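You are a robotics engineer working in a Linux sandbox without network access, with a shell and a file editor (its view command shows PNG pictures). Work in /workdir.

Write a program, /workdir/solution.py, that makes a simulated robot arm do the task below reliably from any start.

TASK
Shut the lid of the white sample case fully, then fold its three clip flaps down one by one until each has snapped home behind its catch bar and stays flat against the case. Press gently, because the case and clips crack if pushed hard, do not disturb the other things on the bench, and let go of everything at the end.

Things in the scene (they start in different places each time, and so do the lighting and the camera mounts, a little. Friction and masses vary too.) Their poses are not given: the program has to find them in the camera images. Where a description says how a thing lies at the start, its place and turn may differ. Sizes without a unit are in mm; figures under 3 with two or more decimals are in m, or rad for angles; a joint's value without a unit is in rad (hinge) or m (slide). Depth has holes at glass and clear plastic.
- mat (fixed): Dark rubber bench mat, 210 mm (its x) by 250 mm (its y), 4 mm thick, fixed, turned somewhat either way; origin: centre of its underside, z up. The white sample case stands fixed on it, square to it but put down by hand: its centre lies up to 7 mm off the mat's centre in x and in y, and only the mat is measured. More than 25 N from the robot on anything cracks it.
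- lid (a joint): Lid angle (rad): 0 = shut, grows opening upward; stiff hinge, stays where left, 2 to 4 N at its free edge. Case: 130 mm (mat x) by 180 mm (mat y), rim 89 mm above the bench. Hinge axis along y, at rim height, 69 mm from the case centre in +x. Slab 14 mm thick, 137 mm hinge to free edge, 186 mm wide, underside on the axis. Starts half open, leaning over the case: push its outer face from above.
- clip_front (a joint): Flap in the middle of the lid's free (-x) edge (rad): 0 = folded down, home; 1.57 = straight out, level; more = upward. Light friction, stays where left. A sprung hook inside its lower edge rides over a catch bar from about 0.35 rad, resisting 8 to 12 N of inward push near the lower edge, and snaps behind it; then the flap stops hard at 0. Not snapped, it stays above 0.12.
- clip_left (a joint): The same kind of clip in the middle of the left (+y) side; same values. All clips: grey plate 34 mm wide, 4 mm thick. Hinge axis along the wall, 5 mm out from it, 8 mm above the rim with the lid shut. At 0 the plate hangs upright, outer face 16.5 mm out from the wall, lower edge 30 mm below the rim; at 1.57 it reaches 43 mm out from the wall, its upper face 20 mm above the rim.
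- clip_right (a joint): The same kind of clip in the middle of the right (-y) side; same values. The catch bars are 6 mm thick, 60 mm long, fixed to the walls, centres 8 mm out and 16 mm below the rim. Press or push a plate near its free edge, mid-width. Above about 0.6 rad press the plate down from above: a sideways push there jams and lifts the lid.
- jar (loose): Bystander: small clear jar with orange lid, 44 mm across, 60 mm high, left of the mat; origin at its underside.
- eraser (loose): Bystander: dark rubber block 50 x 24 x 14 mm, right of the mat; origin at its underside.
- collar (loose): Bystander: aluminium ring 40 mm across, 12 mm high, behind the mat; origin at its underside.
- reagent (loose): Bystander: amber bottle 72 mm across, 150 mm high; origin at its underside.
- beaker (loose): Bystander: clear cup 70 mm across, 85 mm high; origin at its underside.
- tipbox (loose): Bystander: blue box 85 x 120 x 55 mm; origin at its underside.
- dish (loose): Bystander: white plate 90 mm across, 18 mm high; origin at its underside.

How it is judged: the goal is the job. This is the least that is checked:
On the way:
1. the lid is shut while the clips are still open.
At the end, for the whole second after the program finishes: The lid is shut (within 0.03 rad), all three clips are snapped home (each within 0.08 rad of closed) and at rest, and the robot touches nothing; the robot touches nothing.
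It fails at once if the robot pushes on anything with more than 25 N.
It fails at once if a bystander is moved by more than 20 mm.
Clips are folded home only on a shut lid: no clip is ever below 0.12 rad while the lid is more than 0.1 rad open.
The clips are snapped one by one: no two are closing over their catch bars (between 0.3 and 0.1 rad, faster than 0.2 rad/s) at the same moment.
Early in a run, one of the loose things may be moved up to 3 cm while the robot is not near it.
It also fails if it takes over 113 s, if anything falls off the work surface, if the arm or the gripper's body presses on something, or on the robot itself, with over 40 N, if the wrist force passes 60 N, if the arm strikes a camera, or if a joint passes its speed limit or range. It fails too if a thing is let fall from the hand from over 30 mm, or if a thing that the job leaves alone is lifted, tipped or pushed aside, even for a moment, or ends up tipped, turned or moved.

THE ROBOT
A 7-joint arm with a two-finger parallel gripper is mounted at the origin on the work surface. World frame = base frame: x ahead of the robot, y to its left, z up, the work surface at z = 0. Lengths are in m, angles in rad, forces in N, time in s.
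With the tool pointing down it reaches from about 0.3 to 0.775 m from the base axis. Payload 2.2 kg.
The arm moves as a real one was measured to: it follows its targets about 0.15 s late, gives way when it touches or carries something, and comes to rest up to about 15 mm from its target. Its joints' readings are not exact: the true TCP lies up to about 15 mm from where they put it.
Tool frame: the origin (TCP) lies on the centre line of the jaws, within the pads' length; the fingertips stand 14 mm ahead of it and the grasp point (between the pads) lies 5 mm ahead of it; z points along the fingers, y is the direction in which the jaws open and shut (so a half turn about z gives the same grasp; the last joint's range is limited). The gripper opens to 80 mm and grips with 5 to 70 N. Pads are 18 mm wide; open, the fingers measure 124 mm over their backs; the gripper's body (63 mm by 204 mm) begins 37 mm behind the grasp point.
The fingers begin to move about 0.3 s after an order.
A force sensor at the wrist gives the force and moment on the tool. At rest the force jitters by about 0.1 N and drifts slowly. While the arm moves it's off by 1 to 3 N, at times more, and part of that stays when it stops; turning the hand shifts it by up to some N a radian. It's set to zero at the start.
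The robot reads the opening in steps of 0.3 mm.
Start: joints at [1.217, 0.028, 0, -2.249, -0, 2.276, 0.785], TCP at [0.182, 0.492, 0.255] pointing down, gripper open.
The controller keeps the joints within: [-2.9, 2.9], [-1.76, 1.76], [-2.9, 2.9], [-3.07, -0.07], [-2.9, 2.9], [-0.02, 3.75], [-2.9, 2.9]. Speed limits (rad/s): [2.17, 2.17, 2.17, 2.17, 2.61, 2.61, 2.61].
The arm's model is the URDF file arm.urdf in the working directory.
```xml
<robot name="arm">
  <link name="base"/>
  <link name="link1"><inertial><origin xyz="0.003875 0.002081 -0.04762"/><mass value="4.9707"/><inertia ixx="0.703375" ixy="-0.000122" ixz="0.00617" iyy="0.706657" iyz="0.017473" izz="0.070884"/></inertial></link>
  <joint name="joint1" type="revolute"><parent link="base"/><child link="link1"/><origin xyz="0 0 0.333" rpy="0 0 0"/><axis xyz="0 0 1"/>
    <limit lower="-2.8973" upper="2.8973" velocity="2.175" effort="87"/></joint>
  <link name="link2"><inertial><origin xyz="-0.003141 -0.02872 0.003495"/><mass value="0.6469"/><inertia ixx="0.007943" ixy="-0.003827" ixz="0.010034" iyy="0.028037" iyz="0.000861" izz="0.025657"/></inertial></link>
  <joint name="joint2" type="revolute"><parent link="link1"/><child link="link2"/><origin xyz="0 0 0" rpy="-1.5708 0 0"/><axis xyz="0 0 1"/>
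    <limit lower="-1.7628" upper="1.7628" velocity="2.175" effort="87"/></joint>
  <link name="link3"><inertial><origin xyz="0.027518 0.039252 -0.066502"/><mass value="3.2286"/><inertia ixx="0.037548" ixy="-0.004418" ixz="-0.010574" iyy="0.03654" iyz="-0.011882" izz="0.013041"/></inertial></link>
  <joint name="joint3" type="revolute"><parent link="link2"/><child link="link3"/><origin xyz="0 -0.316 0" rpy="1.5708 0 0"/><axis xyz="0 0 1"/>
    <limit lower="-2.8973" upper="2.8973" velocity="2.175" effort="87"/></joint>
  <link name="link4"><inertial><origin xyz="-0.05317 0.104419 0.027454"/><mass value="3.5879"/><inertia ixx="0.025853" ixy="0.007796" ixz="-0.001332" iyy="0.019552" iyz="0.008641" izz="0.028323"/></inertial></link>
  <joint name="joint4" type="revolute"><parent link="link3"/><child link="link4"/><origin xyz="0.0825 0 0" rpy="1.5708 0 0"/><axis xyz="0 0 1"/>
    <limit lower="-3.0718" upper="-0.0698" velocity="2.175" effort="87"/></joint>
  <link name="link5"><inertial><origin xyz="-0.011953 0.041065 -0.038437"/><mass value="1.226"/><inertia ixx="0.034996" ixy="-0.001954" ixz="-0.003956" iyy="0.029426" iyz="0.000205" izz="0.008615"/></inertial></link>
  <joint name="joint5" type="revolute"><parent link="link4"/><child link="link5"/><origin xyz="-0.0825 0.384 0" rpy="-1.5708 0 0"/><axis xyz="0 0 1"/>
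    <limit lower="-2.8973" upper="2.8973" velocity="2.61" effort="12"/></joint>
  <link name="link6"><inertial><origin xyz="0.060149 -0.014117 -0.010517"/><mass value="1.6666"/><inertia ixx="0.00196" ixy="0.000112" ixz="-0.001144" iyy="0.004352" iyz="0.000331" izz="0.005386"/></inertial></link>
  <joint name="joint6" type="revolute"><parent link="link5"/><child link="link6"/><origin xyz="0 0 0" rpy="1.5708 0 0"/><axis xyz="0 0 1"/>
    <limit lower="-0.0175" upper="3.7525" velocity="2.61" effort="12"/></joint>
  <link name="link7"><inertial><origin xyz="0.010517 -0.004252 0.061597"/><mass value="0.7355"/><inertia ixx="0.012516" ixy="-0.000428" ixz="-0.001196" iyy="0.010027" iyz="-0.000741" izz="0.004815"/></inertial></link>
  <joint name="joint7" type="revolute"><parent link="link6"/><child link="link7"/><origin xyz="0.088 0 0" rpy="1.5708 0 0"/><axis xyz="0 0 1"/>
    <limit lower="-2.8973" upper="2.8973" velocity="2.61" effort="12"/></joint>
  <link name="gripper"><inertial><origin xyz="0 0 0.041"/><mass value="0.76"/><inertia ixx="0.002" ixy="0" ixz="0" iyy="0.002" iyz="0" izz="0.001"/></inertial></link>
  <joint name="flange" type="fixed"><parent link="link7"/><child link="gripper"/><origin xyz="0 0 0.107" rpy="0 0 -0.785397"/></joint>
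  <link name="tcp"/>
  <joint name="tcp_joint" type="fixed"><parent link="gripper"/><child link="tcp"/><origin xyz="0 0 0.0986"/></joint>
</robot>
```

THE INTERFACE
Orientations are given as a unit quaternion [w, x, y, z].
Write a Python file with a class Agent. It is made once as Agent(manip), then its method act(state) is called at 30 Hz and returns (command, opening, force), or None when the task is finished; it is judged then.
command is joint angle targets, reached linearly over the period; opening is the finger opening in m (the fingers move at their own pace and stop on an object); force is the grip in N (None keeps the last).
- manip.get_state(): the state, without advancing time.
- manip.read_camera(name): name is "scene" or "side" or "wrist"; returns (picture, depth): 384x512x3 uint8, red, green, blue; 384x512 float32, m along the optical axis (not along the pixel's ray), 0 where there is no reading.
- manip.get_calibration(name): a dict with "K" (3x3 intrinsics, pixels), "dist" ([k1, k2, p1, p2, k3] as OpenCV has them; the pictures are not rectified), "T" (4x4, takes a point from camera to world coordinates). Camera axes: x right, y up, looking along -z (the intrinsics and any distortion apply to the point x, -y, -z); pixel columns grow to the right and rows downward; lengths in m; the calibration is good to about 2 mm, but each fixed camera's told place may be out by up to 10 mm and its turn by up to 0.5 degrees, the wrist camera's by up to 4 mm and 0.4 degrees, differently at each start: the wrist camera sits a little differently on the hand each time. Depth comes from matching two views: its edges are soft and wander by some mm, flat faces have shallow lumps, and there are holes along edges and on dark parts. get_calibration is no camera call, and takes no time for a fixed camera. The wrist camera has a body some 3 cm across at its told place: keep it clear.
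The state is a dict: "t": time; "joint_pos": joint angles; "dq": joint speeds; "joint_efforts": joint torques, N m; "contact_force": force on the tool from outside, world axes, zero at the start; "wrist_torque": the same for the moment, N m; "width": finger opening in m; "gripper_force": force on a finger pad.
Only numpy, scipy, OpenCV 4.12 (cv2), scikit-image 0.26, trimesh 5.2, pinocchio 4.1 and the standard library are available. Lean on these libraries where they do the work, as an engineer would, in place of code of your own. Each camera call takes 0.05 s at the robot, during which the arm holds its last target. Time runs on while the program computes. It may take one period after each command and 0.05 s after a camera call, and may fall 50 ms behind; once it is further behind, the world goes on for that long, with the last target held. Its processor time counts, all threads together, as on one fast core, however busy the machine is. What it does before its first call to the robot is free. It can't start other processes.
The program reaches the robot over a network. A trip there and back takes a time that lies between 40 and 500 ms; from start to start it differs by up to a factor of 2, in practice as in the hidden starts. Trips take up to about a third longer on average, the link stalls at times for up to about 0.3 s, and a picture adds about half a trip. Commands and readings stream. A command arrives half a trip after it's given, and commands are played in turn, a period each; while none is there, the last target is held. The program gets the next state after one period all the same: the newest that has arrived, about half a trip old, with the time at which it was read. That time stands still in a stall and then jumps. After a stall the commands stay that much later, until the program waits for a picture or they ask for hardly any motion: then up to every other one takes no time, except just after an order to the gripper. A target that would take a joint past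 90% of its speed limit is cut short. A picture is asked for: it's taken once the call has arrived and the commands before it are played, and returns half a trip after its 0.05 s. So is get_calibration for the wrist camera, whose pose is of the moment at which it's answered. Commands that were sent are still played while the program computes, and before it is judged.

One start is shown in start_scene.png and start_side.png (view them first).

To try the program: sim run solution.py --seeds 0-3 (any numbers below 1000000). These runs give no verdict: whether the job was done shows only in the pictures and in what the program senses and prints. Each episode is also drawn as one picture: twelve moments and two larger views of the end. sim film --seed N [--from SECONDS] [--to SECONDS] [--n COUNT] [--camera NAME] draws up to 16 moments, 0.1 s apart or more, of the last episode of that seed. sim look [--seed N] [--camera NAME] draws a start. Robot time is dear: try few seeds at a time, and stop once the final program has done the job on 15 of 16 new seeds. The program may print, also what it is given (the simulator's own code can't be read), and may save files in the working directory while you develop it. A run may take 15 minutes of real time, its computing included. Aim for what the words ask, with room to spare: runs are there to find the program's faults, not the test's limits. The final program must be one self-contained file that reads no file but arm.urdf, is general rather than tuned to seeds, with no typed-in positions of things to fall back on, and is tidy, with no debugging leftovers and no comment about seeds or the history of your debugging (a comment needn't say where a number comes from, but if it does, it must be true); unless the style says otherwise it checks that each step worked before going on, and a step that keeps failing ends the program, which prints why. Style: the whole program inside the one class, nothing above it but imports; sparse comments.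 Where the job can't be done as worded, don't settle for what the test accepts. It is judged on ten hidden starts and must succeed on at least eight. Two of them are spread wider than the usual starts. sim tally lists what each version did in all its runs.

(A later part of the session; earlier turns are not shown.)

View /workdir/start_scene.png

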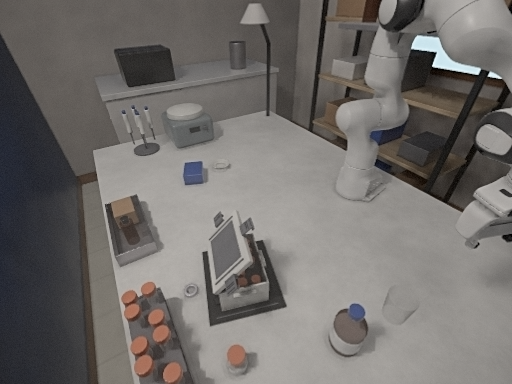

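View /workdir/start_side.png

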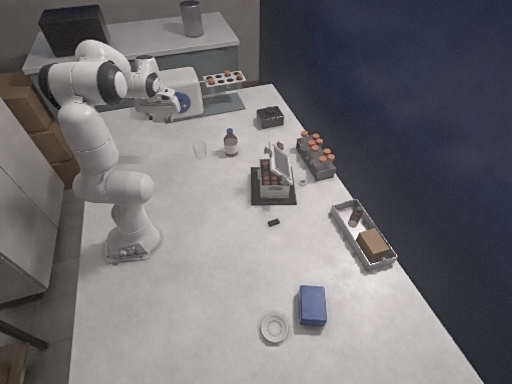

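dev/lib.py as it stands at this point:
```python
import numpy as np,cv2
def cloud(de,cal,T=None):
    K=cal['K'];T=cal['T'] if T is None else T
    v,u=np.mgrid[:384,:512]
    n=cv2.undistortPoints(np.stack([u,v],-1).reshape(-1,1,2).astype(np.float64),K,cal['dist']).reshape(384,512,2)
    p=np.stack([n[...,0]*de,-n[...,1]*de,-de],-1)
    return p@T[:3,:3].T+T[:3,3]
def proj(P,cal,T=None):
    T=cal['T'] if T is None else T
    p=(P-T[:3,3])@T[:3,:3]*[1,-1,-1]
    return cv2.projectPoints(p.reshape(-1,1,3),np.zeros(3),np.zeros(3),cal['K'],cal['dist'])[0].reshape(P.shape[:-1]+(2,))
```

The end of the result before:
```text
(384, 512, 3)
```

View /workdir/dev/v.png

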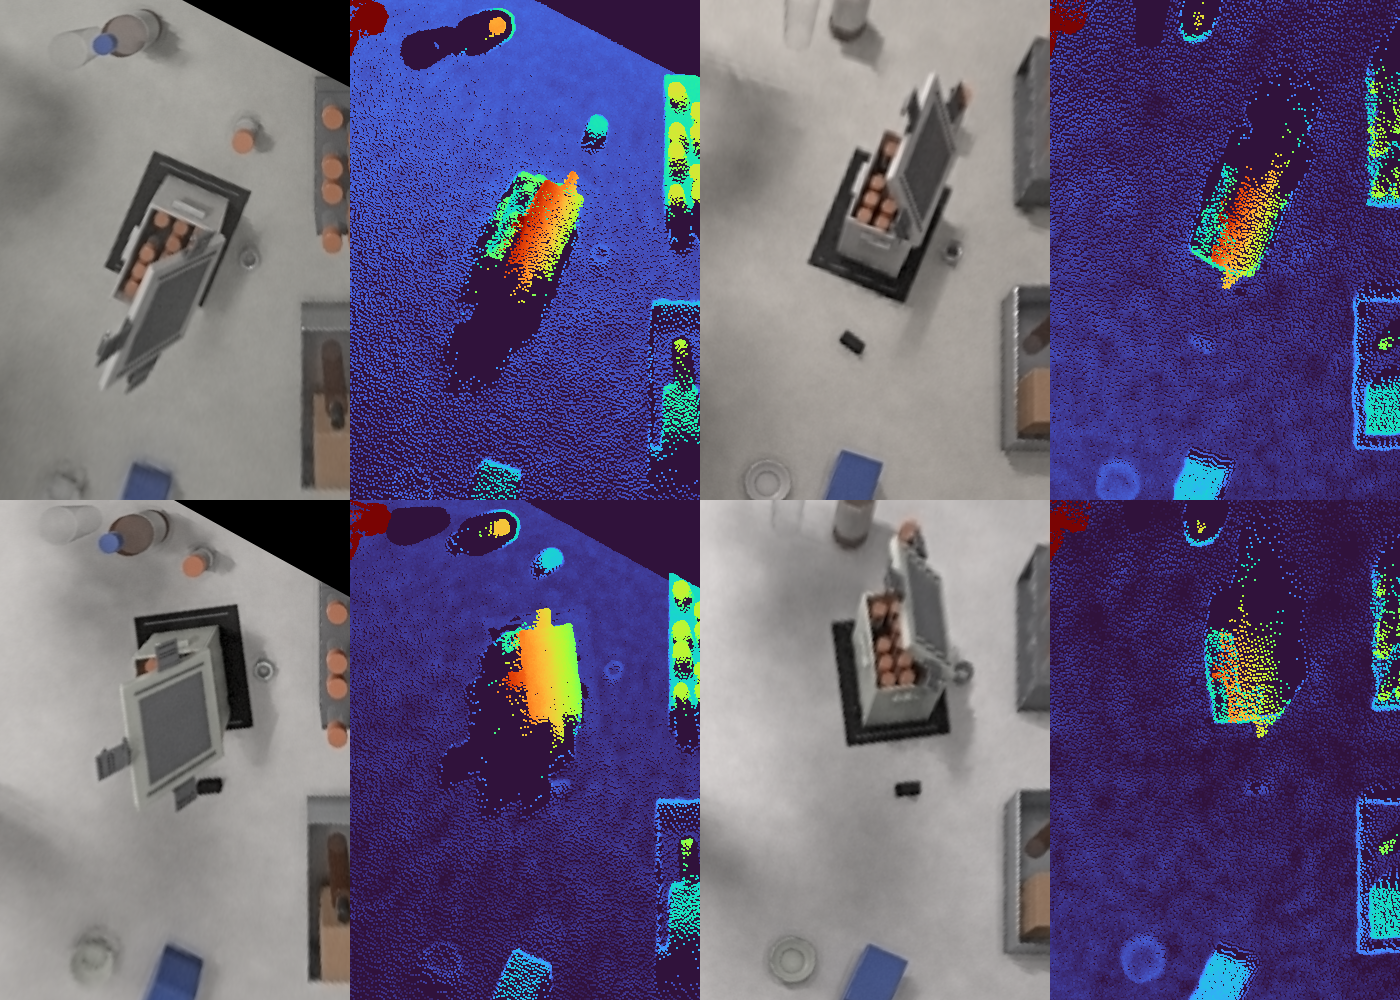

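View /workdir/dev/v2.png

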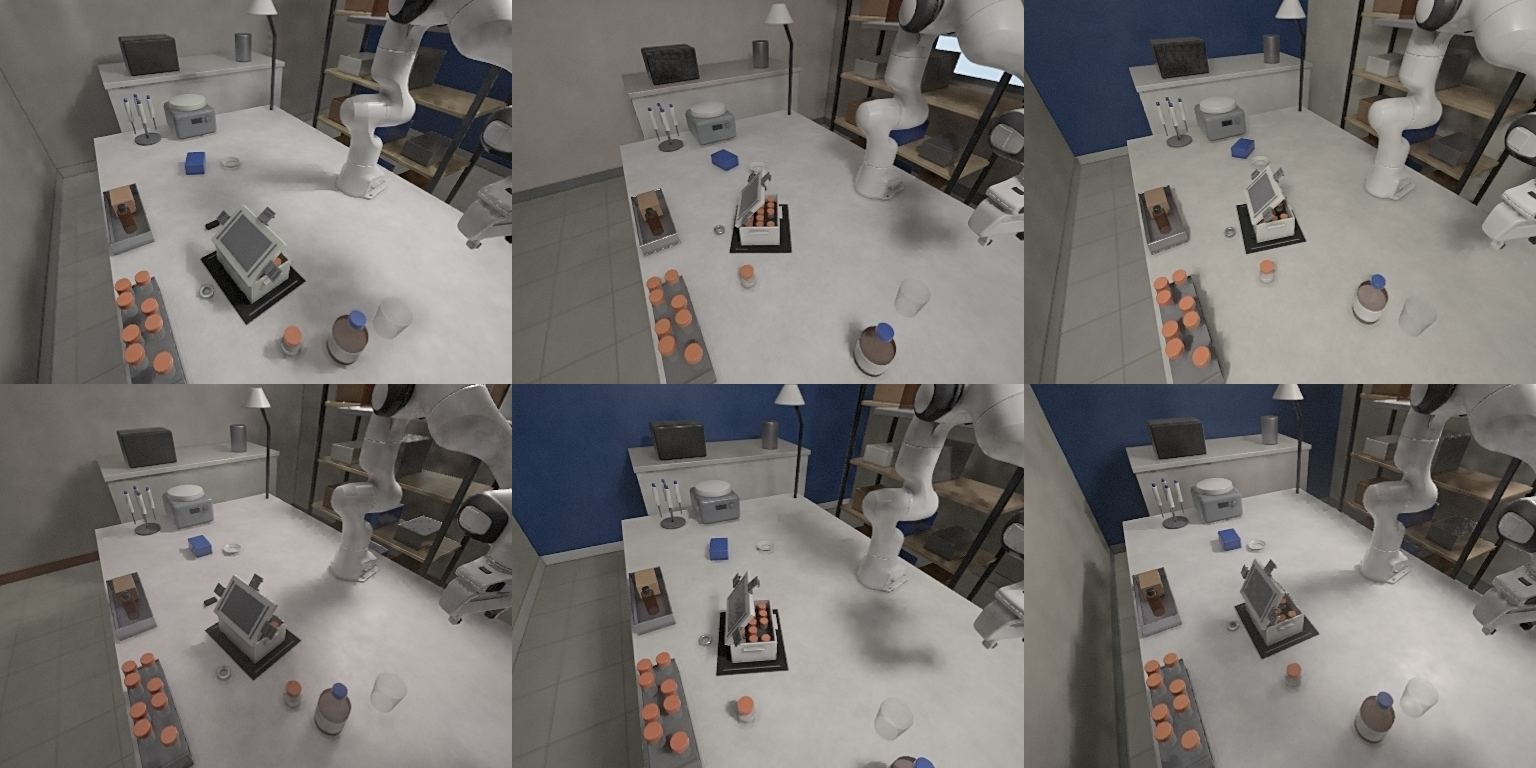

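```bash
cd /workdir; cat > dev/t1.py <<'E'
import pickle,glob,cv2,numpy as np,time
from lib import *
import pinocchio as pin
from scipy.spatial.transform import Rotation as Rot
for f in sorted(glob.glob('dev/d0_*.pkl')):
    d=pickle.load(open(f,'rb'))
    t0=time.time()
    c=.005
    X,Y=np.meshgrid(np.arange(.15,.95,c),np.arange(-.55,.55,c))
    E=0
    for n in ['scene','side']:
        im,de,cal=d[n]
        uv=proj(np.stack([X,Y,0*X+.004],-1),cal).astype(np.float32)
        g=cv2.remap(im.max(2).astype(np.float32),uv[...,0],uv[...,1],cv2.INTER_LINEAR,borderValue=-1e3)
        z=np.where(de>0,cloud(de,cal)[...,2],0).astype(np.float32)
        z=cv2.remap(z,uv[...,0],uv[...,1],cv2.INTER_NEAREST)
        ok=(g>=0)&(abs(z)<.03)
        E=E+np.where(g<.45*np.median(g[ok]),1,-1)*ok
    E=E.astype(np.float32)
    u,v=np.meshgrid(*[np.arange(-40,41)*c]*2)
    res=[]
    for a in np.radians(np.arange(-60,61,3)):
        x=abs(u*np.cos(a)+v*np.sin(a));y=abs(-u*np.sin(a)+v*np.cos(a))
        e=np.maximum(x-.105,y-.125)
        k=np.where(e<0,np.where(e>-.03,1,.3),np.where(e<.015,-.5,0)).astype(np.float32)
        S=cv2.filter2D(E,-1,k,borderType=cv2.BORDER_CONSTANT)
        i=S.argmax();res.append((S.flat[i],X.flat[i],Y.flat[i],np.degrees(a)))
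    print(max(res),time.time()-t0,[int(r[0]) for r in res])
m=pin.buildModelFromUrdf('arm.urdf');dd=m.createData();fid=m.getFrameId('tcp')
def fk(q):
    pin.framesForwardKinematics(m,dd,q);return dd.oMf[fid].homogeneous.copy()
print(np.linalg.inv(fk(d['st']['joint_pos']))@d['wrist'][2]['T'])
from scipy.optimize import least_squares
q0=np.array([0,0,0,-2.2,0,2.2,.785])
for cy in [0,.1,.2]:
  for yaw in [-.6,-.4,0,.4,.6]:
    for name,a,r in [('front',0,.09),('left',-np.pi/2,.115),('right',np.pi/2,.115)]:
        R=Rot.from_euler('z',yaw+a).as_matrix()
        p=np.array([.53,cy,.075])-R[:,0]*r
        Rt=R@Rot.from_euler('y',-np.radians(25)).as_matrix()@np.diag([1,-1,-1])
        def f(q):
            T=fk(q);return np.r_[(T[:3,3]-p)*100,pin.log3(T[:3,:3]@Rt.T)*30,(q-q0)*[.02,.02,.1,.02,.05,.02,.02]]
        s=least_squares(f,np.r_[q0[:6],.785-a],bounds=(m.lowerPositionLimit+.15,m.upperPositionLimit-.15))
        print(cy,yaw,name,s.x.round(2),np.abs(s.fun[:6]).max().round(3))
E
python dev/t1.py
```

```text
(np.float32(1226.5), np.float64(0.5600000000000004), np.float64(0.045000000000000484), np.float64(-24.000000000000004)) 0.14302968978881836 [16, 29, 52, 88, 132, 197, 279, 370, 490, 634, 823, 1008, 1226, 1198, 1023, 815, 621, 471, 358, 266, 173, 107, 72, 35, -3, -21, -35, -46, -55, -58, -43, -2, 0, 12, 40, 47, 100, 126, 124, 120, 152]
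(np.float32(1063.6), np.float64(0.5850000000000004), np.float64(0.15000000000000058), np.float64(6.000000000000001)) 0.13462400436401367 [177, 164, 156, 140, 132, 116, 127, 122, 131, 162, 172, 179, 221, 248, 274, 330, 400, 489, 602, 748, 752, 1008, 1063, 1050, 970, 831, 700, 577, 463, 344, 294, 238, 182, 148, 121, 107, 109, 119, 128, 137, 152]
[[-3.67728166e-05  9.39312104e-01  3.43063799e-01  7.47140643e-02]
 [ 9.99999271e-01  4.48601899e-04 -1.12108712e-03  1.12559164e-02]
 [-1.20694977e-03  3.43063507e-01 -9.39311436e-01 -7.95553292e-02]
 [ 0.00000000e+00  0.00000000e+00  0.00000000e+00  1.00000000e+00]]
0 -0.6 front [ 1.1   0.49 -0.71 -2.65  0.61  3.27  1.25] 0.001
0 -0.6 left [ 1.14  1.2  -1.14 -1.68  0.77  1.88  2.75] 0.001
0 -0.6 right [-0.32  0.31  0.1  -2.45  1.07  2.71 -1.42] 0.0
0 -0.4 front [ 0.58  0.38 -0.24 -2.67  0.78  3.45  0.77] 0.0
0 -0.4 left [ 1.11  0.95 -0.94 -1.84  0.47  2.13  2.75] 0.0
0 -0.4 right [-0.38  0.36  0.11 -2.36  0.86  2.61 -1.44] 0.0
0 0 front [-0.    0.33  0.   -2.79  0.    3.55  0.79] 0.0
0 0 left [ 1.02  0.63 -0.71 -2.14 -0.01  2.48  2.75] 0.0
0 0 right [-0.4   0.49  0.1  -2.12  0.55  2.39 -1.54] 0.0
0 0.4 front [-0.58  0.38  0.24 -2.67 -0.78  3.45  0.8 ] 0.0
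0 0.4 left [ 0.95  0.44 -0.64 -2.4  -0.47  2.74  2.75] 0.001
0 0.4 right [-0.35  0.63  0.09 -1.85  0.35  2.17 -1.69] 0.0
0 0.6 front [-0.08  0.29  0.04 -2.5   1.57  2.9  -1.38] 0.001
0 0.6 left [ 0.94  0.39 -0.69 -2.5  -0.71  2.87  2.75] 0.001
0 0.6 right [-0.31  0.7   0.08 -1.72  0.27  2.06 -1.79] 0.0
0.1 -0.6 front [ 1.39  0.56 -0.87 -2.58  0.21  3.11  1.81] 0.0
0.1 -0.6 left [ 1.29  1.61 -1.49 -1.48  1.21  1.49  2.75] 0.248
0.1 -0.6 right [-0.06  0.29  0.09 -2.49  1.29  2.8  -1.39] 0.0
0.1 -0.4 front [ 1.25  0.49 -0.7  -2.63  0.57  3.26  1.25] 0.001
0.1 -0.4 left [ 1.3   1.2  -1.12 -1.64  0.75  1.88  2.75] 0.001
0.1 -0.4 right [-0.15  0.33  0.12 -2.42  1.03  2.71 -1.39] 0.0
0.1 0 front [ 0.43  0.35 -0.08 -2.73  0.35  3.51  0.79] 0.0
0.1 0 left [ 1.23  0.77 -0.78 -1.97  0.2   2.32  2.75] 0.0
0.1 0 right [-0.23  0.44  0.12 -2.21  0.66  2.49 -1.46] 0.0
0.1 0.4 front [-0.1   0.35  0.1  -2.73 -0.39  3.5   0.77] 0.0
0.1 0.4 left [ 1.12  0.53 -0.62 -2.26 -0.27  2.61  2.75] 0.0
0.1 0.4 right [-0.2   0.58  0.1  -1.94  0.42  2.25 -1.6 ] 0.0
0.1 0.6 front [-0.46  0.4   0.31 -2.64 -0.77  3.41  0.77] 0.0
0.1 0.6 left [ 1.08  0.44 -0.6  -2.38 -0.5   2.74  2.75] 0.001
0.1 0.6 right [-0.16  0.65  0.1  -1.8   0.33  2.14 -1.69] 0.0
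0.2 -0.6 front [ 0.91  0.41 -0.38 -2.35 -0.84  2.8   2.75] 0.001
0.2 -0.6 left [ 1.35  1.61 -1.52 -1.41  1.27  1.44  2.75] 3.535
0.2 -0.6 right [ 0.2   0.31  0.09 -2.46  1.46  2.89 -1.32] 0.0
0.2 -0.4 front [ 0.84  0.38 -0.38 -2.41 -1.1   2.92  2.75] 0.001
0.2 -0.4 left [ 1.39  1.61 -1.49 -1.38  1.21  1.49  2.75] 0.568
0.2 -0.4 right [ 0.07  0.34  0.13 -2.41  1.17  2.8  -1.31] 0.0
0.2 0 front [ 0.95  0.42 -0.31 -2.59  0.64  3.39  0.82] 0.0
0.2 0 left [ 1.37  0.97 -0.88 -1.71  0.41  2.11  2.75] 0.0
0.2 0 right [-0.04  0.44  0.14 -2.23  0.75  2.57 -1.36] 0.0
0.2 0.4 front [ 0.3   0.37  0.03 -2.68 -0.06  3.48  0.78] 0.0
0.2 0.4 left [ 1.25  0.65 -0.61 -2.04 -0.09  2.45  2.75] 0.0
0.2 0.4 right [-0.04  0.58  0.12 -1.96  0.48  2.32 -1.49] 0.0
0.2 0.6 front [ 0.    0.39  0.16 -2.64 -0.44  3.44  0.78] 0.0
0.2 0.6 left [ 1.18  0.54 -0.53 -2.18 -0.33  2.59  2.75] 0.0
0.2 0.6 right [-0.01  0.65  0.11 -1.81  0.38  2.2  -1.57] 0.0
```

```bash
cd /workdir; cat > dev/p1.py <<'E'
import numpy as np, pickle, time, cv2, pinocchio as pin
from scipy.spatial.transform import Rotation as Rot
def cloud(de,cal,T=None):
    K=cal['K'];T=cal['T'] if T is None else T
    v,u=np.mgrid[:384,:512]
    p=np.stack([(u-K[0,2])/K[0,0]*de,-(v-K[1,2])/K[0,0]*de,-de],-1)
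    return p@T[:3,:3].T+T[:3,3]
def proj(P,cal,T=None):
    T=cal['T'] if T is None else T
    p=(P-T[:3,3])@T[:3,:3]*[1,-1,-1]
    return p[...,:2]/p[...,2:]*cal['K'][0,0]+cal['K'][:2,2]
class Agent:
    def __init__(s, m):
        s.m=m; s.model=pin.buildModelFromUrdf('arm.urdf');s.d=s.model.createData();s.f=s.model.getFrameId('tcp')
        s.g=s.run(); s.log=[]; s.pics=[]
    def fk(s,q):
        pin.framesForwardKinematics(s.model,s.d,q);return s.d.oMf[s.f].homogeneous.copy()
    def ik(s,p,R,q):
        q=q.copy()
        for i in range(60):
            T=s.fk(q);e=np.r_[p-T[:3,3],pin.log3(R@T[:3,:3].T)]
            if abs(e).max()<1e-5:break
            J=pin.computeFrameJacobian(s.model,s.d,q,s.f,pin.LOCAL_WORLD_ALIGNED)
            d=J.T@np.linalg.solve(J@J.T+1e-4*np.eye(6),e);q+=d*min(1,.2/abs(d).max())
        return q
    def act(s,st):
        s.st=st
        q=next(s.g,None)
        if q is None:
            pickle.dump((s.log,s.pics),open('dev/d1_%d.pkl'%(s.key),'wb'));return None
        s.log.append((q.copy(),st));return q,0.,60.
    def mv(s,q,T):
        q0=s.q.copy();n=int(T*30)
        for i in range(1,n+1):
            u=i/n;s.q=q0+(q-q0)*u**3*(10-15*u+6*u*u);yield s.q
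    def hold(s,T):
        for i in range(int(T*30)):yield s.q
    def pic(s,n='wrist'):
        im,de=s.m.read_camera(n);cal=s.m.get_calibration(n);s.pics.append((n,im,de,cal,s.m.get_state()));return im,de,cal
    def run(s):
        s.q=s.st['joint_pos'].copy();s.key=int(abs(s.m.get_calibration('scene')['T'][0,3])*1e5)
        c=.005
        X,Y=np.meshgrid(np.arange(.15,.95,c),np.arange(-.55,.55,c))
        E=0
        for n in ['scene','side']:
            im,de,cal=s.pic(n)
            uv=proj(np.stack([X,Y,0*X+.004],-1),cal).astype(np.float32)
            g=cv2.remap(im.max(2).astype(np.float32),uv[...,0],uv[...,1],cv2.INTER_LINEAR,borderValue=-1e3)
            z=np.where(de>0,cloud(de,cal)[...,2],0).astype(np.float32)
            z=cv2.remap(z,uv[...,0],uv[...,1],cv2.INTER_NEAREST)
            ok=(g>=0)&(abs(z)<.03)
            E=E+np.where(g<.45*np.median(g[ok]),1,-1)*ok
        E=E.astype(np.float32)
        u,v=np.meshgrid(*[np.arange(-40,41)*c]*2)
        res=[]
        for a in np.radians(np.arange(-60,61,3)):
            x=abs(u*np.cos(a)+v*np.sin(a));y=abs(-u*np.sin(a)+v*np.cos(a))
            e=np.maximum(x-.105,y-.125)
            k=np.where(e<0,np.where(e>-.03,1,.3),np.where(e<.015,-.5,0)).astype(np.float32)
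            S=cv2.filter2D(E,-1,k,borderType=cv2.BORDER_CONSTANT)
            i=S.argmax();res.append((S.flat[i],X.flat[i],Y.flat[i],a))
        _,x,y,a=max(res);print(x,y,a,s.key);s.pics.append(('mat',x,y,a))
        Rc=Rot.from_euler('z',a).as_matrix();D=np.diag([1.,-1,-1]);o=np.array([x,y,0])
        T=s.fk(s.q)
        yield from s.mv(s.ik(T[:3,3]+[0,0,.1],T[:3,:3],s.q),1)
        yield from s.mv(s.ik(o+Rc@[.04,0,.35],Rc@D,s.q),2.5)
        yield from s.hold(1.5);s.pic()
        Rt=Rc@Rot.from_euler('y',.3).as_matrix()@D
        yield from s.mv(s.ik(o+Rc@[.06,0,.28],Rt,s.q),1.5)
        yield from s.hold(1.5);s.pic()
        for d in ([.02,0,0],[-.02,0,0],[0,.02,0],[0,-.02,0],[0,0,.02],[0,0,-.02]):
            yield from s.mv(s.ik(s.fk(s.q)[:3,3]+d,Rt,s.q),1.5)
            yield from s.hold(1.)
        s.pic()
E
sim run dev/p1.py --seeds 1-2
cat > dev/v3.py <<'E'
import pickle,glob,cv2,numpy as np
from p1 import Agent
A=Agent(None)
rows=[]
np.set_printoptions(precision=1,suppress=True,linewidth=200)
for f in sorted(glob.glob('dev/d1_*.pkl')):
    log,pics=pickle.load(open(f,'rb'))
    r=[]
    for p in pics:
        if p[0]=='wrist' and len(r)<2:
            _,im,de,cal,st=p
            dv=cv2.applyColorMap(np.clip(de/.5*255,0,255).astype(np.uint8),cv2.COLORMAP_TURBO); dv[de==0]=0
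            r.append(np.hstack([im[...,::-1],dv]))
    rows+=r
    for i,(q,st) in enumerate(log):
        if i%10==0: print(i,round(st['t'],2),A.fk(q)[:3,3]*1e3,(A.fk(st['joint_pos'])[:3,3]-A.fk(q)[:3,3])*1e3,(st['joint_pos']-q)*1e3,st['contact_force'])
cv2.imwrite('dev/v.png',np.vstack(rows))
E
python dev/v3.py
```

View /workdir/dev/v.png

```text
seed 1: ran (26.93 s, 0.09 s of it while the program computed)
  peaks (forces smoothed over 0.04 s; joint_speed as a share of its limit): {'wrist_N': 1.21, 'joint_speed': 0.21}
  printed:
    0.5850000000000004 0.15000000000000058 0.10471975511965978 79870
seed 2: ran (26.57 s, 0.1 s of it while the program computed)
  peaks (forces smoothed over 0.04 s; joint_speed as a share of its limit): {'wrist_N': 1.21, 'joint_speed': 0.23}
  printed:
    0.5300000000000004 -0.019999999999999574 -0.5235987755982988 81221
seed 1 drawn, picture: /workdir/pics/film_6_1.png
seed 2 drawn, picture: /workdir/pics/film_6_2.png
2 run
0 0.0 [181.9 492.4 253.1] [-0. -0. -0.] [ 0.   0.   0.  -0.  -0.   0.1  0. ] [0. 0. 0.]
10 1.07 [182.7 494.6 278.7] [ -0.8  -2.2 -25.7] [ -0.   29.5   0.  -36.3  -0.   65.7   0. ] [-0.1  0.1  0.2]
20 1.41 [182.4 493.9 336.5] [  1.2   3.4 -75.4] [   0.    90.9   -0.  -100.5   -0.   205.     0. ] [ 0.7  0.3 -1.5]
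30 1.74 [181.9 492.4 353.1] [  2.9   7.7 -29.9] [  0.   37.6  -0.  -41.2  -0.  102.7   0. ] [-0.9  0.6 -0.3]
40 2.07 [195.2 490.6 353. ] [-12.4   4.4  -2.9] [ 13.2 -11.2  12.9 -25.9  -4.1  37.6  -0.8] [-0.   0.2 -0.6]
50 2.4 [255.7 478.1 352.4] [-68.9  15.1  -2.5] [ 70.3 -56.   64.9 -78.1 -22.7  47.8  -4.7] [-0.7 -0.   0.7]
60 2.73 [362.6 436.2 350.2] [-123.7   43.7    0.1] [ 128.5 -113.6  118.6 -144.7  -56.2   69.   -11.6] [-1.2 -0.3  1.2]
70 3.07 [480.6 353.8 347.7] [-139.4   89.1    0.3] [ 158.5 -139.9  147.  -178.4  -81.    83.2  -20. ] [-1.6  0.4 -0.8]
80 3.41 [568.3 253.9 347.4] [-104.6  109.1   -2.4] [ 142.  -131.   133.1 -169.8  -76.7   83.   -27.6] [ 1.  -0.1  0.2]
90 3.73 [612.3 180.4 349. ] [-57.1  84.3  -4.9] [  95.6  -98.1   92.3 -132.   -58.8   73.1  -32.4] [ 0.5  0.6 -0.8]
100 4.07 [624.4 154.9 350. ] [-18.4  29.8  -4.2] [ 34.9 -50.5  36.7 -75.4 -34.4  56.8 -34. ] [-0.2  0.5  0.3]
110 4.4 [624.8 154.2 350. ] [-1.7 -0.5 -3.2] [  4.1 -20.1   6.4 -38.8 -20.9  45.  -26. ] [-0.8 -0.1  0.6]
120 4.74 [624.8 154.2 350. ] [-0.3 -1.3 -3.1] [  3.1 -15.    4.6 -32.1 -20.2  41.6 -18.3] [-0.7  0.1 -0.1]
130 5.07 [624.8 154.2 350. ] [-0.3 -1.4 -3.1] [  3.1 -15.    4.6 -32.  -20.1  41.4 -18. ] [-0.9  0.   0.1]
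140 5.4 [624.8 154.2 350. ] [-0.3 -1.3 -3.1] [  3.1 -15.    4.6 -32.  -20.1  41.4 -18. ] [-0.9  0.   0.1]
150 5.73 [624.8 154.2 350. ] [-0.3 -1.4 -3.1] [  3.1 -15.    4.6 -32.  -20.1  41.4 -18. ] [-0.9  0.1  0.1]
160 6.67 [628.  154.2 344.3] [-3.5 -1.3  2.6] [ 16.6 -48.5   0.4 -68.7 -32.3  76.3 -12.4] [-1.   0.1  0.2]
170 7.0 [637.2 154.6 322.3] [-12.8  -1.6  22.3] [  60.9 -154.9  -14.3 -186.1  -69.5  182.7    6.9] [-1.1 -0.   0.4]
180 7.34 [643.4 155.8 294.1] [-12.7  -4.2  32. ] [  87.2 -198.   -30.3 -242.1  -81.7  228.5   28.7] [-1.8 -0.5  0.5]
190 7.67 [644.6 156.3 280.5] [-5.6 -3.2 15.5] [  61.2 -120.5  -22.  -165.5  -55.3  157.    33.6] [-0.9 -1.4 -0. ]
200 8.0 [644.7 156.3 280. ] [-0.8 -2.5 -3.3] [ 26.  -28.6 -12.3 -61.4 -24.3  63.7  19.4] [-0.7  0.3  0.2]
210 8.33 [644.7 156.3 280. ] [ 0.3 -1.8 -3.1] [ 20.5 -14.  -11.6 -36.5 -20.4  42.   17.6] [-0.8 -0.1  0.3]
220 8.67 [644.7 156.3 280. ] [ 0.3 -1.8 -3. ] [ 20.4 -14.  -11.7 -36.  -20.4  41.2  17.5] [-0.8  0.   0.2]
230 9.0 [644.7 156.3 280. ] [ 0.3 -1.8 -2.9] [ 20.4 -14.  -11.6 -36.  -20.4  41.2  17.5] [-0.8 -0.   0.3]
240 9.33 [644.7 156.3 280. ] [ 0.3 -1.8 -3. ] [ 20.4 -14.  -11.6 -36.  -20.4  41.2  17.5] [-0.7  0.   0.2]
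250 10.27 [646.8 156.3 280.1] [-1.9 -1.8 -3.1] [ 24.9 -22.5 -12.8 -50.5 -22.3  47.   17.5] [-0.7  0.   0.2]
260 10.59 [653.9 156.3 280.3] [-8.3 -1.9 -3. ] [ 39.1 -50.3 -16.2 -97.2 -28.5  66.2  17.5] [-0.6  0.1  0. ]
270 10.93 [661.4 156.3 280.2] [-10.2  -2.   -2.3] [  44.3  -63.6  -16.9 -119.   -30.5   76.1   17. ] [-0.7  0.2  0.4]
280 11.27 [664.6 156.3 280. ] [-5.4 -2.  -2.5] [ 33.9 -44.6 -13.9 -88.1 -25.7  63.5  16.4] [-0.5 -0.   0.1]
290 11.59 [664.7 156.3 280. ] [-0.6 -1.9 -3. ] [ 22.4 -21.3 -11.3 -49.5 -20.8  46.7  16.1] [-0.9  0.1  0.1]
300 11.93 [664.7 156.3 280. ] [ 0.3 -1.7 -3. ] [ 20.4 -15.9 -11.1 -40.1 -20.2  41.7  16.1] [-0.7 -0.1  0.1]
310 12.26 [664.7 156.3 280. ] [ 0.3 -1.7 -2.9] [ 20.4 -15.9 -11.1 -39.9 -20.2  41.4  16.1] [-0.7 -0.   0.1]
320 12.59 [664.3 156.3 280. ] [ 0.7 -1.7 -2.9] [ 19.5 -14.3 -10.8 -37.1 -19.8  40.3  16.1] [-0.7  0.   0.1]
330 12.93 [660.1 156.3 280.2] [ 4.8 -1.8 -3.1] [  8.7   5.1  -7.7  -3.9 -15.6  26.9  16.3] [-0.7 -0.   0.1]
340 13.26 [652.2 156.3 280.3] [12.5 -1.6 -3.2] [-10.4  39.5  -1.7  55.1  -8.2   2.3  16.7] [-0.6  0.1  0.1]
350 13.6 [645.9 156.3 280.1] [17.  -1.1 -4.9] [-22.8  64.1   3.1  92.9  -2.6 -16.1  16.9] [-0.5 -0.4 -0.1]
360 13.93 [644.7 156.3 280. ] [ 9.7  0.5 -4.2] [-15.1  45.    3.9  64.1  -1.5 -19.6  17. ] [-0.6  0.2  0.1]
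370 14.27 [644.7 156.3 280. ] [ 5.   0.3 -3.7] [-10.8  31.3   3.9  43.   -1.5 -19.6  17. ] [-0.4 -0.   0.2]
380 14.59 [644.7 156.3 280. ] [ 4.8  0.3 -3.9] [-10.7  30.9   3.9  41.9  -1.5 -19.6  17. ] [-0.5  0.1  0. ]
390 14.93 [644.7 156.3 280. ] [ 4.8  0.2 -3.9] [-10.7  30.9   3.9  41.9  -1.5 -19.6  16.9] [-0.6  0.1  0.1]
400 15.26 [644.7 158.2 280. ] [ 4.8 -1.7 -3.9] [-11.9  29.1   2.9  38.7  -2.3 -18.3  14.1] [-0.5  0.1 -0. ]
410 15.59 [644.8 165.  280. ] [ 4.5 -7.7 -3.9] [-14.9  22.9  -0.7  27.3  -5.2 -14.1   4.2] [-0.7 -0.1 -0.1]
420 15.93 [644.7 172.7 280. ] [  3.3 -10.2  -3.9] [-11.7  15.9  -4.8  14.6  -8.5  -9.2  -6.9] [-0.4  0.   0.2]
430 16.26 [644.7 176.1 280. ] [ 1.6 -6.8 -3.9] [ -3.3  12.7  -6.6   8.8 -10.   -7.1 -11.9] [-0.5  0.2  0.1]
440 16.59 [644.7 176.3 280. ] [ 0.6 -3.3 -3.9] [  2.2  12.6  -6.7   8.6 -10.   -7.  -12.1] [-0.6  0.   0.2]
450 16.93 [644.7 176.3 280. ] [ 0.6 -3.1 -3.9] [  2.5  12.6  -6.7   8.6 -10.   -7.  -12.1] [-0.6 -0.1  0.1]
460 17.27 [644.7 176.3 280. ] [ 0.6 -3.1 -3.9] [  2.5  12.6  -6.7   8.6 -10.   -7.  -12.1] [-0.6 -0.1  0.1]
470 17.6 [644.7 175.9 280. ] [ 0.6 -2.7 -3.9] [  2.7  13.   -6.5   9.3  -9.8  -7.2 -11.5] [-0.6 -0.1  0.2]
480 17.92 [644.7 171.4 280. ] [ 0.5  1.8 -3.9] [  5.6  17.1  -4.1  16.8  -7.9 -10.1  -5. ] [-0.5  0.   0.2]
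490 18.26 [644.8 163.4 280. ] [ 0.6  9.4 -3.9] [ 10.1  24.4   0.1  30.1  -4.5 -15.1   6.6] [-0.4  0.2  0.3]
500 18.58 [644.7 157.4 280. ] [ 2.4  8.6 -3.9] [  3.6  29.9   2.9  40.   -2.  -18.9  15.3] [-0.8  0.2 -0.1]
510 18.93 [644.7 156.3 280. ] [ 3.7  3.6 -3.9] [ -1.9  30.9  -0.1  40.7  -1.5 -19.6  17. ] [-0.5  0.1  0.3]
520 19.26 [644.7 156.3 280. ] [ 3.6  2.  -3.9] [ -3.   29.8  -1.2  38.4  -1.5 -19.6  17. ] [-0.5 -0.1  0.1]
530 19.59 [644.7 156.3 280. ] [ 3.5  1.9 -3.9] [ -3.   29.6  -1.3  38.1  -1.5 -19.6  17. ] [-0.5 -0.1  0.1]
540 19.93 [644.7 156.3 280. ] [ 3.5  1.9 -3.9] [ -3.   29.6  -1.3  38.1  -1.5 -19.6  16.9] [-0.5 -0.  -0. ]
550 20.26 [644.7 156.3 281.9] [ 3.5  1.9 -5.9] [ -2.5  30.4  -1.   34.3  -1.1 -15.2  16.5] [-0.6  0.   0.1]
560 20.59 [644.8 156.3 288.7] [  3.5   1.9 -11.9] [-0.8 32.  -0.2 21.   0.3  0.3 14.8] [-0.5 -0.4  0.1]
570 20.93 [644.7 156.3 296.4] [  3.9   2.2 -14.1] [ 1.1 26.5  0.7  6.   1.8 17.7 12.8] [-0.6 -0.3 -0.2]
580 21.27 [644.7 156.3 299.9] [  4.5   2.4 -10.4] [ 2.  16.7  1.  -0.7  2.5 25.5 12. ] [-0.5  0.4 -0.3]
590 21.59 [644.7 156.3 300. ] [ 4.7  2.5 -6.7] [ 2.  10.7  1.  -1.   2.5 25.8 11.9] [-0.5  0.   0.2]
600 21.93 [644.7 156.3 300. ] [ 4.7  2.5 -6.4] [ 2.  10.3  1.  -1.   2.5 25.8 11.9] [-0.6  0.1  0. ]
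610 22.26 [644.7 156.3 300. ] [ 4.7  2.5 -6.4] [ 2.  10.3  1.  -1.   2.5 25.8 11.9] [-0.5  0.1  0. ]
620 22.6 [644.7 156.3 299.6] [ 4.7  2.5 -6.1] [ 1.9 10.2  0.9 -0.2  2.4 25.  12. ] [-0.6  0.1  0.1]
630 22.93 [644.7 156.3 295.1] [ 4.6  2.5 -1.6] [ 0.8  8.4  0.4  8.6  1.5 14.7 13.2] [-0.5  0.1  0.1]
640 23.26 [644.7 156.3 287.1] [4.6 2.4 6.4] [-1.2  5.1 -0.6 24.  -0.  -3.4 15.2] [-0.5  0.2  0.2]
650 23.59 [644.7 156.3 281.2] [1.9 0.5 6.9] [ -2.7   3.5  -1.3  23.4  -1.2 -17.   16.7] [-0.7 -0.   0.6]
660 23.93 [644.7 156.3 280. ] [ 0.2 -0.7  1.7] [ -3.    8.7  -1.5  18.8  -1.5 -19.6  16.9] [-0.4 -0.1  0.2]
670 24.26 [644.7 156.3 280. ] [-0.2 -1.   0.1] [ -3.   10.1  -1.5  17.1  -1.5 -19.6  16.7] [-0.6  0.1  0.3]
680 24.59 [644.7 156.3 280. ] [-0.2 -1.   0.1] [ -3.   10.2  -1.5  17.1  -1.5 -19.6  16.7] [-0.6  0.   0.2]
0 0.0 [181.9 492.4 253.1] [-0. -0. -0.] [ 0.   0.   0.  -0.  -0.   0.1  0. ] [0. 0. 0.]
10 0.97 [182.6 494.6 278.7] [ -0.8  -2.2 -25.8] [ -0.   29.7  -0.  -36.3   0.   65.6  -0. ] [-0.   0.   0.4]
20 1.32 [182.4 494.  336.5] [  1.7   4.6 -71.4] [ -0.   87.6  -0.  -93.8   0.  197.5   0. ] [-0.4 -1.3 -1.9]
30 1.65 [181.9 492.4 353.1] [  2.6   7.  -24. ] [  0.   29.6   0.  -35.   -0.   88.7  -0. ] [-0.2  0.2  0.5]
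40 1.98 [198.  487.3 352.9] [-15.3   7.6  -2.9] [ 16.6  -4.4  15.9 -17.8  -0.9  34.5 -10.7] [-0.2  0.  -0.5]
50 2.31 [268.8 457.5 352.1] [-77.   33.7  -2.2] [ 84.4 -19.4  75.8 -33.5  -4.7  35.1 -59. ] [-0.5  0.7 -0.2]
60 2.65 [384.1 378.3 350.3] [-122.1   81.3   -1.1] [ 145.7  -40.8  132.1  -56.5  -11.6   37.8 -136.8] [-1.   1.1 -0.9]
70 2.98 [492.1 244.  348.6] [-113.8  138.5   -1.5] [ 176.1  -45.6  159.9  -62.7  -20.    41.  -179.1] [-0.1  0.8  0.3]
80 3.31 [550.   96.6 348.4] [-62.6 155.1  -3.3] [ 162.9  -43.1  147.8  -60.7  -27.6   43.9 -180.9] [ 1.4 -1.8  0.5]
90 3.64 [564.1  -5.  349.4] [-16.1 106.   -4.3] [ 105.3  -35.4   95.1  -51.8  -31.3   44.5 -137.7] [-0.2 -2.7  1.2]
100 3.98 [564.7 -39.  350. ] [-2.  32.6 -3.5] [ 35.  -24.5  30.4 -38.7 -25.5  42.1 -73.1] [ 1.   0.4 -0.3]
110 4.32 [564.6 -40.  350. ] [-1.1 -0.9 -3. ] [  3.8 -16.9   1.1 -30.4 -21.4  40.3 -28.1] [-0.2 -0.5  0.2]
120 4.65 [564.6 -40.  350. ] [-0.5 -1.4 -3.4] [  3.3 -13.4   0.4 -27.8 -20.8  39.6 -17.2] [-0.3  0.   0.3]
130 4.98 [564.6 -40.  350. ] [-0.5 -1.4 -3.4] [  3.3 -13.2   0.4 -27.5 -20.8  39.2 -16.7] [-0.3 -0.1 -0. ]
140 5.32 [564.6 -40.  350. ] [-0.5 -1.4 -3.4] [  3.3 -13.2   0.4 -27.5 -20.8  39.2 -16.7] [-0.1  0.   0.1]
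150 5.64 [564.6 -40.  350. ] [-0.5 -1.4 -3.4] [  3.3 -13.3   0.4 -27.5 -20.8  39.2 -16.7] [-0.3  0.   0.3]
160 6.49 [566.5 -42.  343.7] [-2.3  0.6  2.9] [ 14.7 -45.9   1.2 -51.  -49.2  65.9   4.1] [-0.3 -0.1  0.3]
170 6.82 [572.6 -47.1 320.9] [-9.   5.5 21.8] [  49.5 -145.1    4.2 -123.9 -131.4  142.1   76.5] [0.6 0.3 0.9]
180 7.15 [579.1 -49.7 293.4] [-12.3   2.9  28.9] [  61.  -184.2    7.  -158.5 -161.9  176.2  123.2] [ 0.7 -0.3  1. ]
190 7.48 [581.9 -50.  280.5] [-7.3 -0.7 11.8] [  34.2 -104.4    8.3 -104.8  -95.5  120.8   75.5] [-0.  -0.7 -0. ]
200 7.82 [582. -50. 280.] [-1.5 -1.1 -4.3] [  8.5 -22.6   7.8 -40.4 -32.3  55.9  29.1] [-0.8 -0.3  0. ]
210 8.14 [582. -50. 280.] [-0.4 -0.6 -3.8] [  6.2 -14.3   7.  -28.1 -25.9  42.6  24.7] [-0.4 -0.2  0.4]
220 8.49 [582. -50. 280.] [-0.5 -0.6 -3.8] [  6.2 -14.3   6.9 -28.  -25.8  42.2  24.5] [-0.4 -0.2  0.1]
230 8.82 [582. -50. 280.] [-0.5 -0.6 -3.8] [  6.2 -14.3   6.9 -28.  -25.8  42.2  24.5] [-0.4 -0.3  0.1]
240 9.16 [582. -50. 280.] [-0.5 -0.7 -3.8] [  6.2 -14.3   6.9 -28.  -25.8  42.2  24.5] [-0.4 -0.3  0. ]
250 9.99 [584.  -50.1 280.1] [-2.5 -0.6 -3.9] [  9.1 -21.    5.7 -37.3 -28.7  45.8  25.2] [-0.5 -0.2  0.1]
260 10.33 [590.8 -50.1 280.3] [-8.6 -0.4 -3.4] [ 18.6 -43.3   1.6 -66.7 -37.   57.8  27.1] [-0.4 -0.3 -0.1]
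270 10.66 [598.5 -50.1 280.1] [-10.7  -0.7  -2.6] [ 24.9 -52.3  -3.  -79.3 -38.8  63.8  27. ] [-0.1 -0.  -0.4]
280 11.0 [601.8 -50.  280. ] [-5.9 -1.2 -2.8] [ 22.  -34.5  -5.1 -57.4 -30.8  55.2  24.1] [-0.4 -0.3 -0. ]
290 11.32 [602. -50. 280.] [-1.6 -1.4 -3.3] [ 17.4 -17.2  -5.2 -35.3 -24.1  45.1  21.9] [-0.7 -0.3  0.1]
300 11.66 [602. -50. 280.] [-1.2 -1.5 -3.2] [ 16.6 -14.8  -5.2 -31.8 -23.5  42.6  21.6] [-0.7 -0.2  0.2]
310 12.0 [602. -50. 280.] [-1.2 -1.5 -3.2] [ 16.6 -14.8  -5.2 -31.8 -23.5  42.5  21.6] [-0.5 -0.3  0.1]
320 12.32 [601.6 -50.  280. ] [-0.8 -1.5 -3.2] [ 16.  -13.5  -4.9 -30.  -23.   41.8  21.4] [-0.6 -0.3  0.1]
330 12.67 [597.2 -50.1 280.2] [ 3.6 -1.4 -3.4] [  8.8   1.7  -1.6  -8.8 -16.5  33.4  20.2] [-0.6 -0.4  0.1]
340 13.0 [589.2 -50.1 280.2] [10.9 -1.1 -3.5] [-3.9 28.6  4.4 29.  -5.  15.8 17.9] [-0.5 -0.4  0. ]
350 13.33 [583.1 -50.  280.1] [14.5 -1.4 -5.5] [-13.5  47.8   8.8  50.7   3.6   2.6  16.1] [-0.2 -0.  -0.3]
360 13.67 [582. -50. 280.] [ 9.2 -2.  -4.9] [-15.2  33.3   9.7  33.2   5.3   0.5  14.8] [-0.1 -0.4  0.1]
370 14.0 [582. -50. 280.] [ 6.3 -1.1 -4.6] [-13.2  24.7   9.7  22.8   5.3   0.5  14.8] [-0.3 -0.3 -0.1]
380 14.32 [582. -50. 280.] [ 6.3 -1.  -4.6] [-13.1  24.6   9.7  22.6   5.3   0.5  14.7] [-0.2 -0.2 -0.2]
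390 14.66 [582. -50. 280.] [ 6.3 -1.  -4.7] [-13.1  24.7   9.7  22.6   5.3   0.5  14.7] [-0.1 -0.1 -0.1]
400 15.0 [582. -48. 280.] [ 6.2 -3.  -4.7] [-15.7  25.6   8.8  23.7   5.2  -0.3  11.6] [-0.2 -0.1 -0.1]
410 15.33 [582.  -41.2 280. ] [ 6.3 -8.5 -4.7] [-22.3  29.1   5.5  27.2   4.6  -2.9   0.5] [-0.5  0.   0.3]
420 15.66 [582.  -33.6 280. ] [  6.2 -10.2  -4.8] [-21.9  31.6   1.8  29.5   4.   -5.8 -12.1] [-0.2 -0.1  0.1]
430 16.0 [582.  -30.1 280. ] [ 5.8 -6.  -4.7] [-13.3  30.4   0.1  27.8   3.7  -7.2 -17.7] [-0.5 -0.7  0.1]
440 16.33 [582. -30. 280.] [ 5.4 -2.7 -4.6] [ -7.5  28.8   0.1  25.8   3.7  -7.2 -17.9] [-0.2 -0.3  0.1]
450 16.66 [582. -30. 280.] [ 5.3 -2.6 -4.6] [ -7.3  28.4   0.1  25.3   3.7  -7.2 -17.9] [-0.2 -0.3 -0.1]
460 17.0 [582. -30. 280.] [ 5.3 -2.6 -4.6] [ -7.3  28.3   0.1  25.3   3.7  -7.2 -17.9] [-0.3 -0.4 -0.1]
470 17.33 [582.  -30.4 280. ] [ 5.3 -2.2 -4.6] [ -6.8  28.1   0.3  25.1   3.7  -7.1 -17.2] [-0.4 -0.3 -0.1]
480 17.66 [582.  -34.9 280. ] [ 5.2  2.3 -4.6] [-1.  25.9  2.5 22.7  4.  -5.3 -9.9] [-0.3 -0.4 -0.1]
490 17.99 [582.  -42.9 280. ] [ 4.9  8.8 -4.5] [ 9.2 21.7  3.9 17.6  4.7 -2.2  3.2] [-0.5 -0.3  0.1]
500 18.33 [582.  -48.8 280. ] [ 4.4  7.  -3.9] [ 9.9 18.7  0.3 14.   5.1  0.1 12.9] [-0.1 -0.1 -0.1]
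510 18.66 [582. -50. 280.] [ 4.   2.4 -3.7] [ 3.1 18.1 -0.8 13.4  5.2  0.5 14.8] [-0.3 -0.3  0.1]
520 18.97 [582. -50. 280.] [ 3.9  1.2 -3.7] [ 1.3 18.1 -1.  13.4  5.2  0.5 14.8] [-0.3  0.2 -0. ]
530 19.32 [582. -50. 280.] [ 3.9  1.2 -3.7] [ 1.3 18.1 -1.  13.4  5.2  0.5 14.8] [-0.5  0.2  0.1]
540 19.67 [582. -50. 280.] [ 3.9  1.2 -3.7] [ 1.3 18.1 -1.  13.4  5.2  0.5 14.8] [-0.4  0.   0.1]
550 19.99 [582.  -50.  281.9] [ 3.9  1.2 -5.7] [ 1.1 19.9 -0.4 10.6  6.5  4.6 13.7] [-0.4  0.1 -0. ]
560 20.32 [582.1 -50.  288.7] [  3.8   1.1 -12.4] [ 0.4 26.2  1.3  1.  10.8 18.9  9.7] [-0.4  0.   0. ]
570 20.66 [582.  -50.  296.4] [  4.2   1.  -15.6] [-0.3 24.4  3.1 -9.8 15.1 35.   5.2] [-0.3  0.2  0.2]
580 20.99 [582.  -50.  299.9] [  4.6   0.6 -11.6] [ -0.7  13.1   4.1 -14.4  12.9  41.4   3.2] [-0.3 -0.2 -0.1]
590 21.32 [581.9 -50.  300. ] [ 4.4  0.8 -7.4] [ -0.7   7.4   4.  -10.6  10.1  34.5   3.1] [-0.4 -0.   0. ]
600 21.67 [581.9 -50.  300. ] [ 4.3  0.8 -7.2] [ -0.7   7.3   4.  -10.3   9.8  33.7   3.1] [-0.5 -0.2 -0. ]
610 22.0 [581.9 -50.  300. ] [ 4.3  0.8 -7.2] [ -0.7   7.3   4.  -10.3   9.8  33.7   3.1] [-0.4 -0.2 -0.1]
620 22.33 [582.  -50.  299.6] [ 4.3  0.8 -6.8] [-0.7  7.   3.9 -9.7  9.6 32.9  3.4] [-0.3 -0.2 -0.1]
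630 22.66 [582.  -50.  295.1] [ 4.3  0.7 -2.3] [-0.2  2.8  2.6 -3.4  6.7 23.5  6. ] [-0.3 -0.2 -0.2]
640 23.0 [582.  -50.  287.1] [4.2 0.7 5.6] [ 0.5 -4.6  0.4  7.9  1.6  6.7 10.7] [-0.4 -0.3 -0. ]
650 23.33 [582.  -50.  281.2] [1.9 0.4 6.2] [ 1.1 -5.  -1.3  9.4 -2.2 -5.8 14.2] [-0.2 -0.   0.3]
660 23.66 [581.9 -50.  280. ] [0.4 0.1 1.2] [ 1.2  3.6 -1.6  7.8 -3.  -8.3 14.8] [-0.2 -0.2  0. ]
670 24.0 [581.9 -50.  280. ] [ 0.1  0.  -0.2] [ 1.2  5.7 -1.6  6.9 -3.  -8.2 14.8] [-0.4 -0.3  0.4]
680 24.32 [581.9 -50.  280. ] [ 0.1  0.  -0.2] [ 1.2  5.7 -1.6  6.9 -3.  -8.2 14.8] [-0.4 -0.2  0.5]
```

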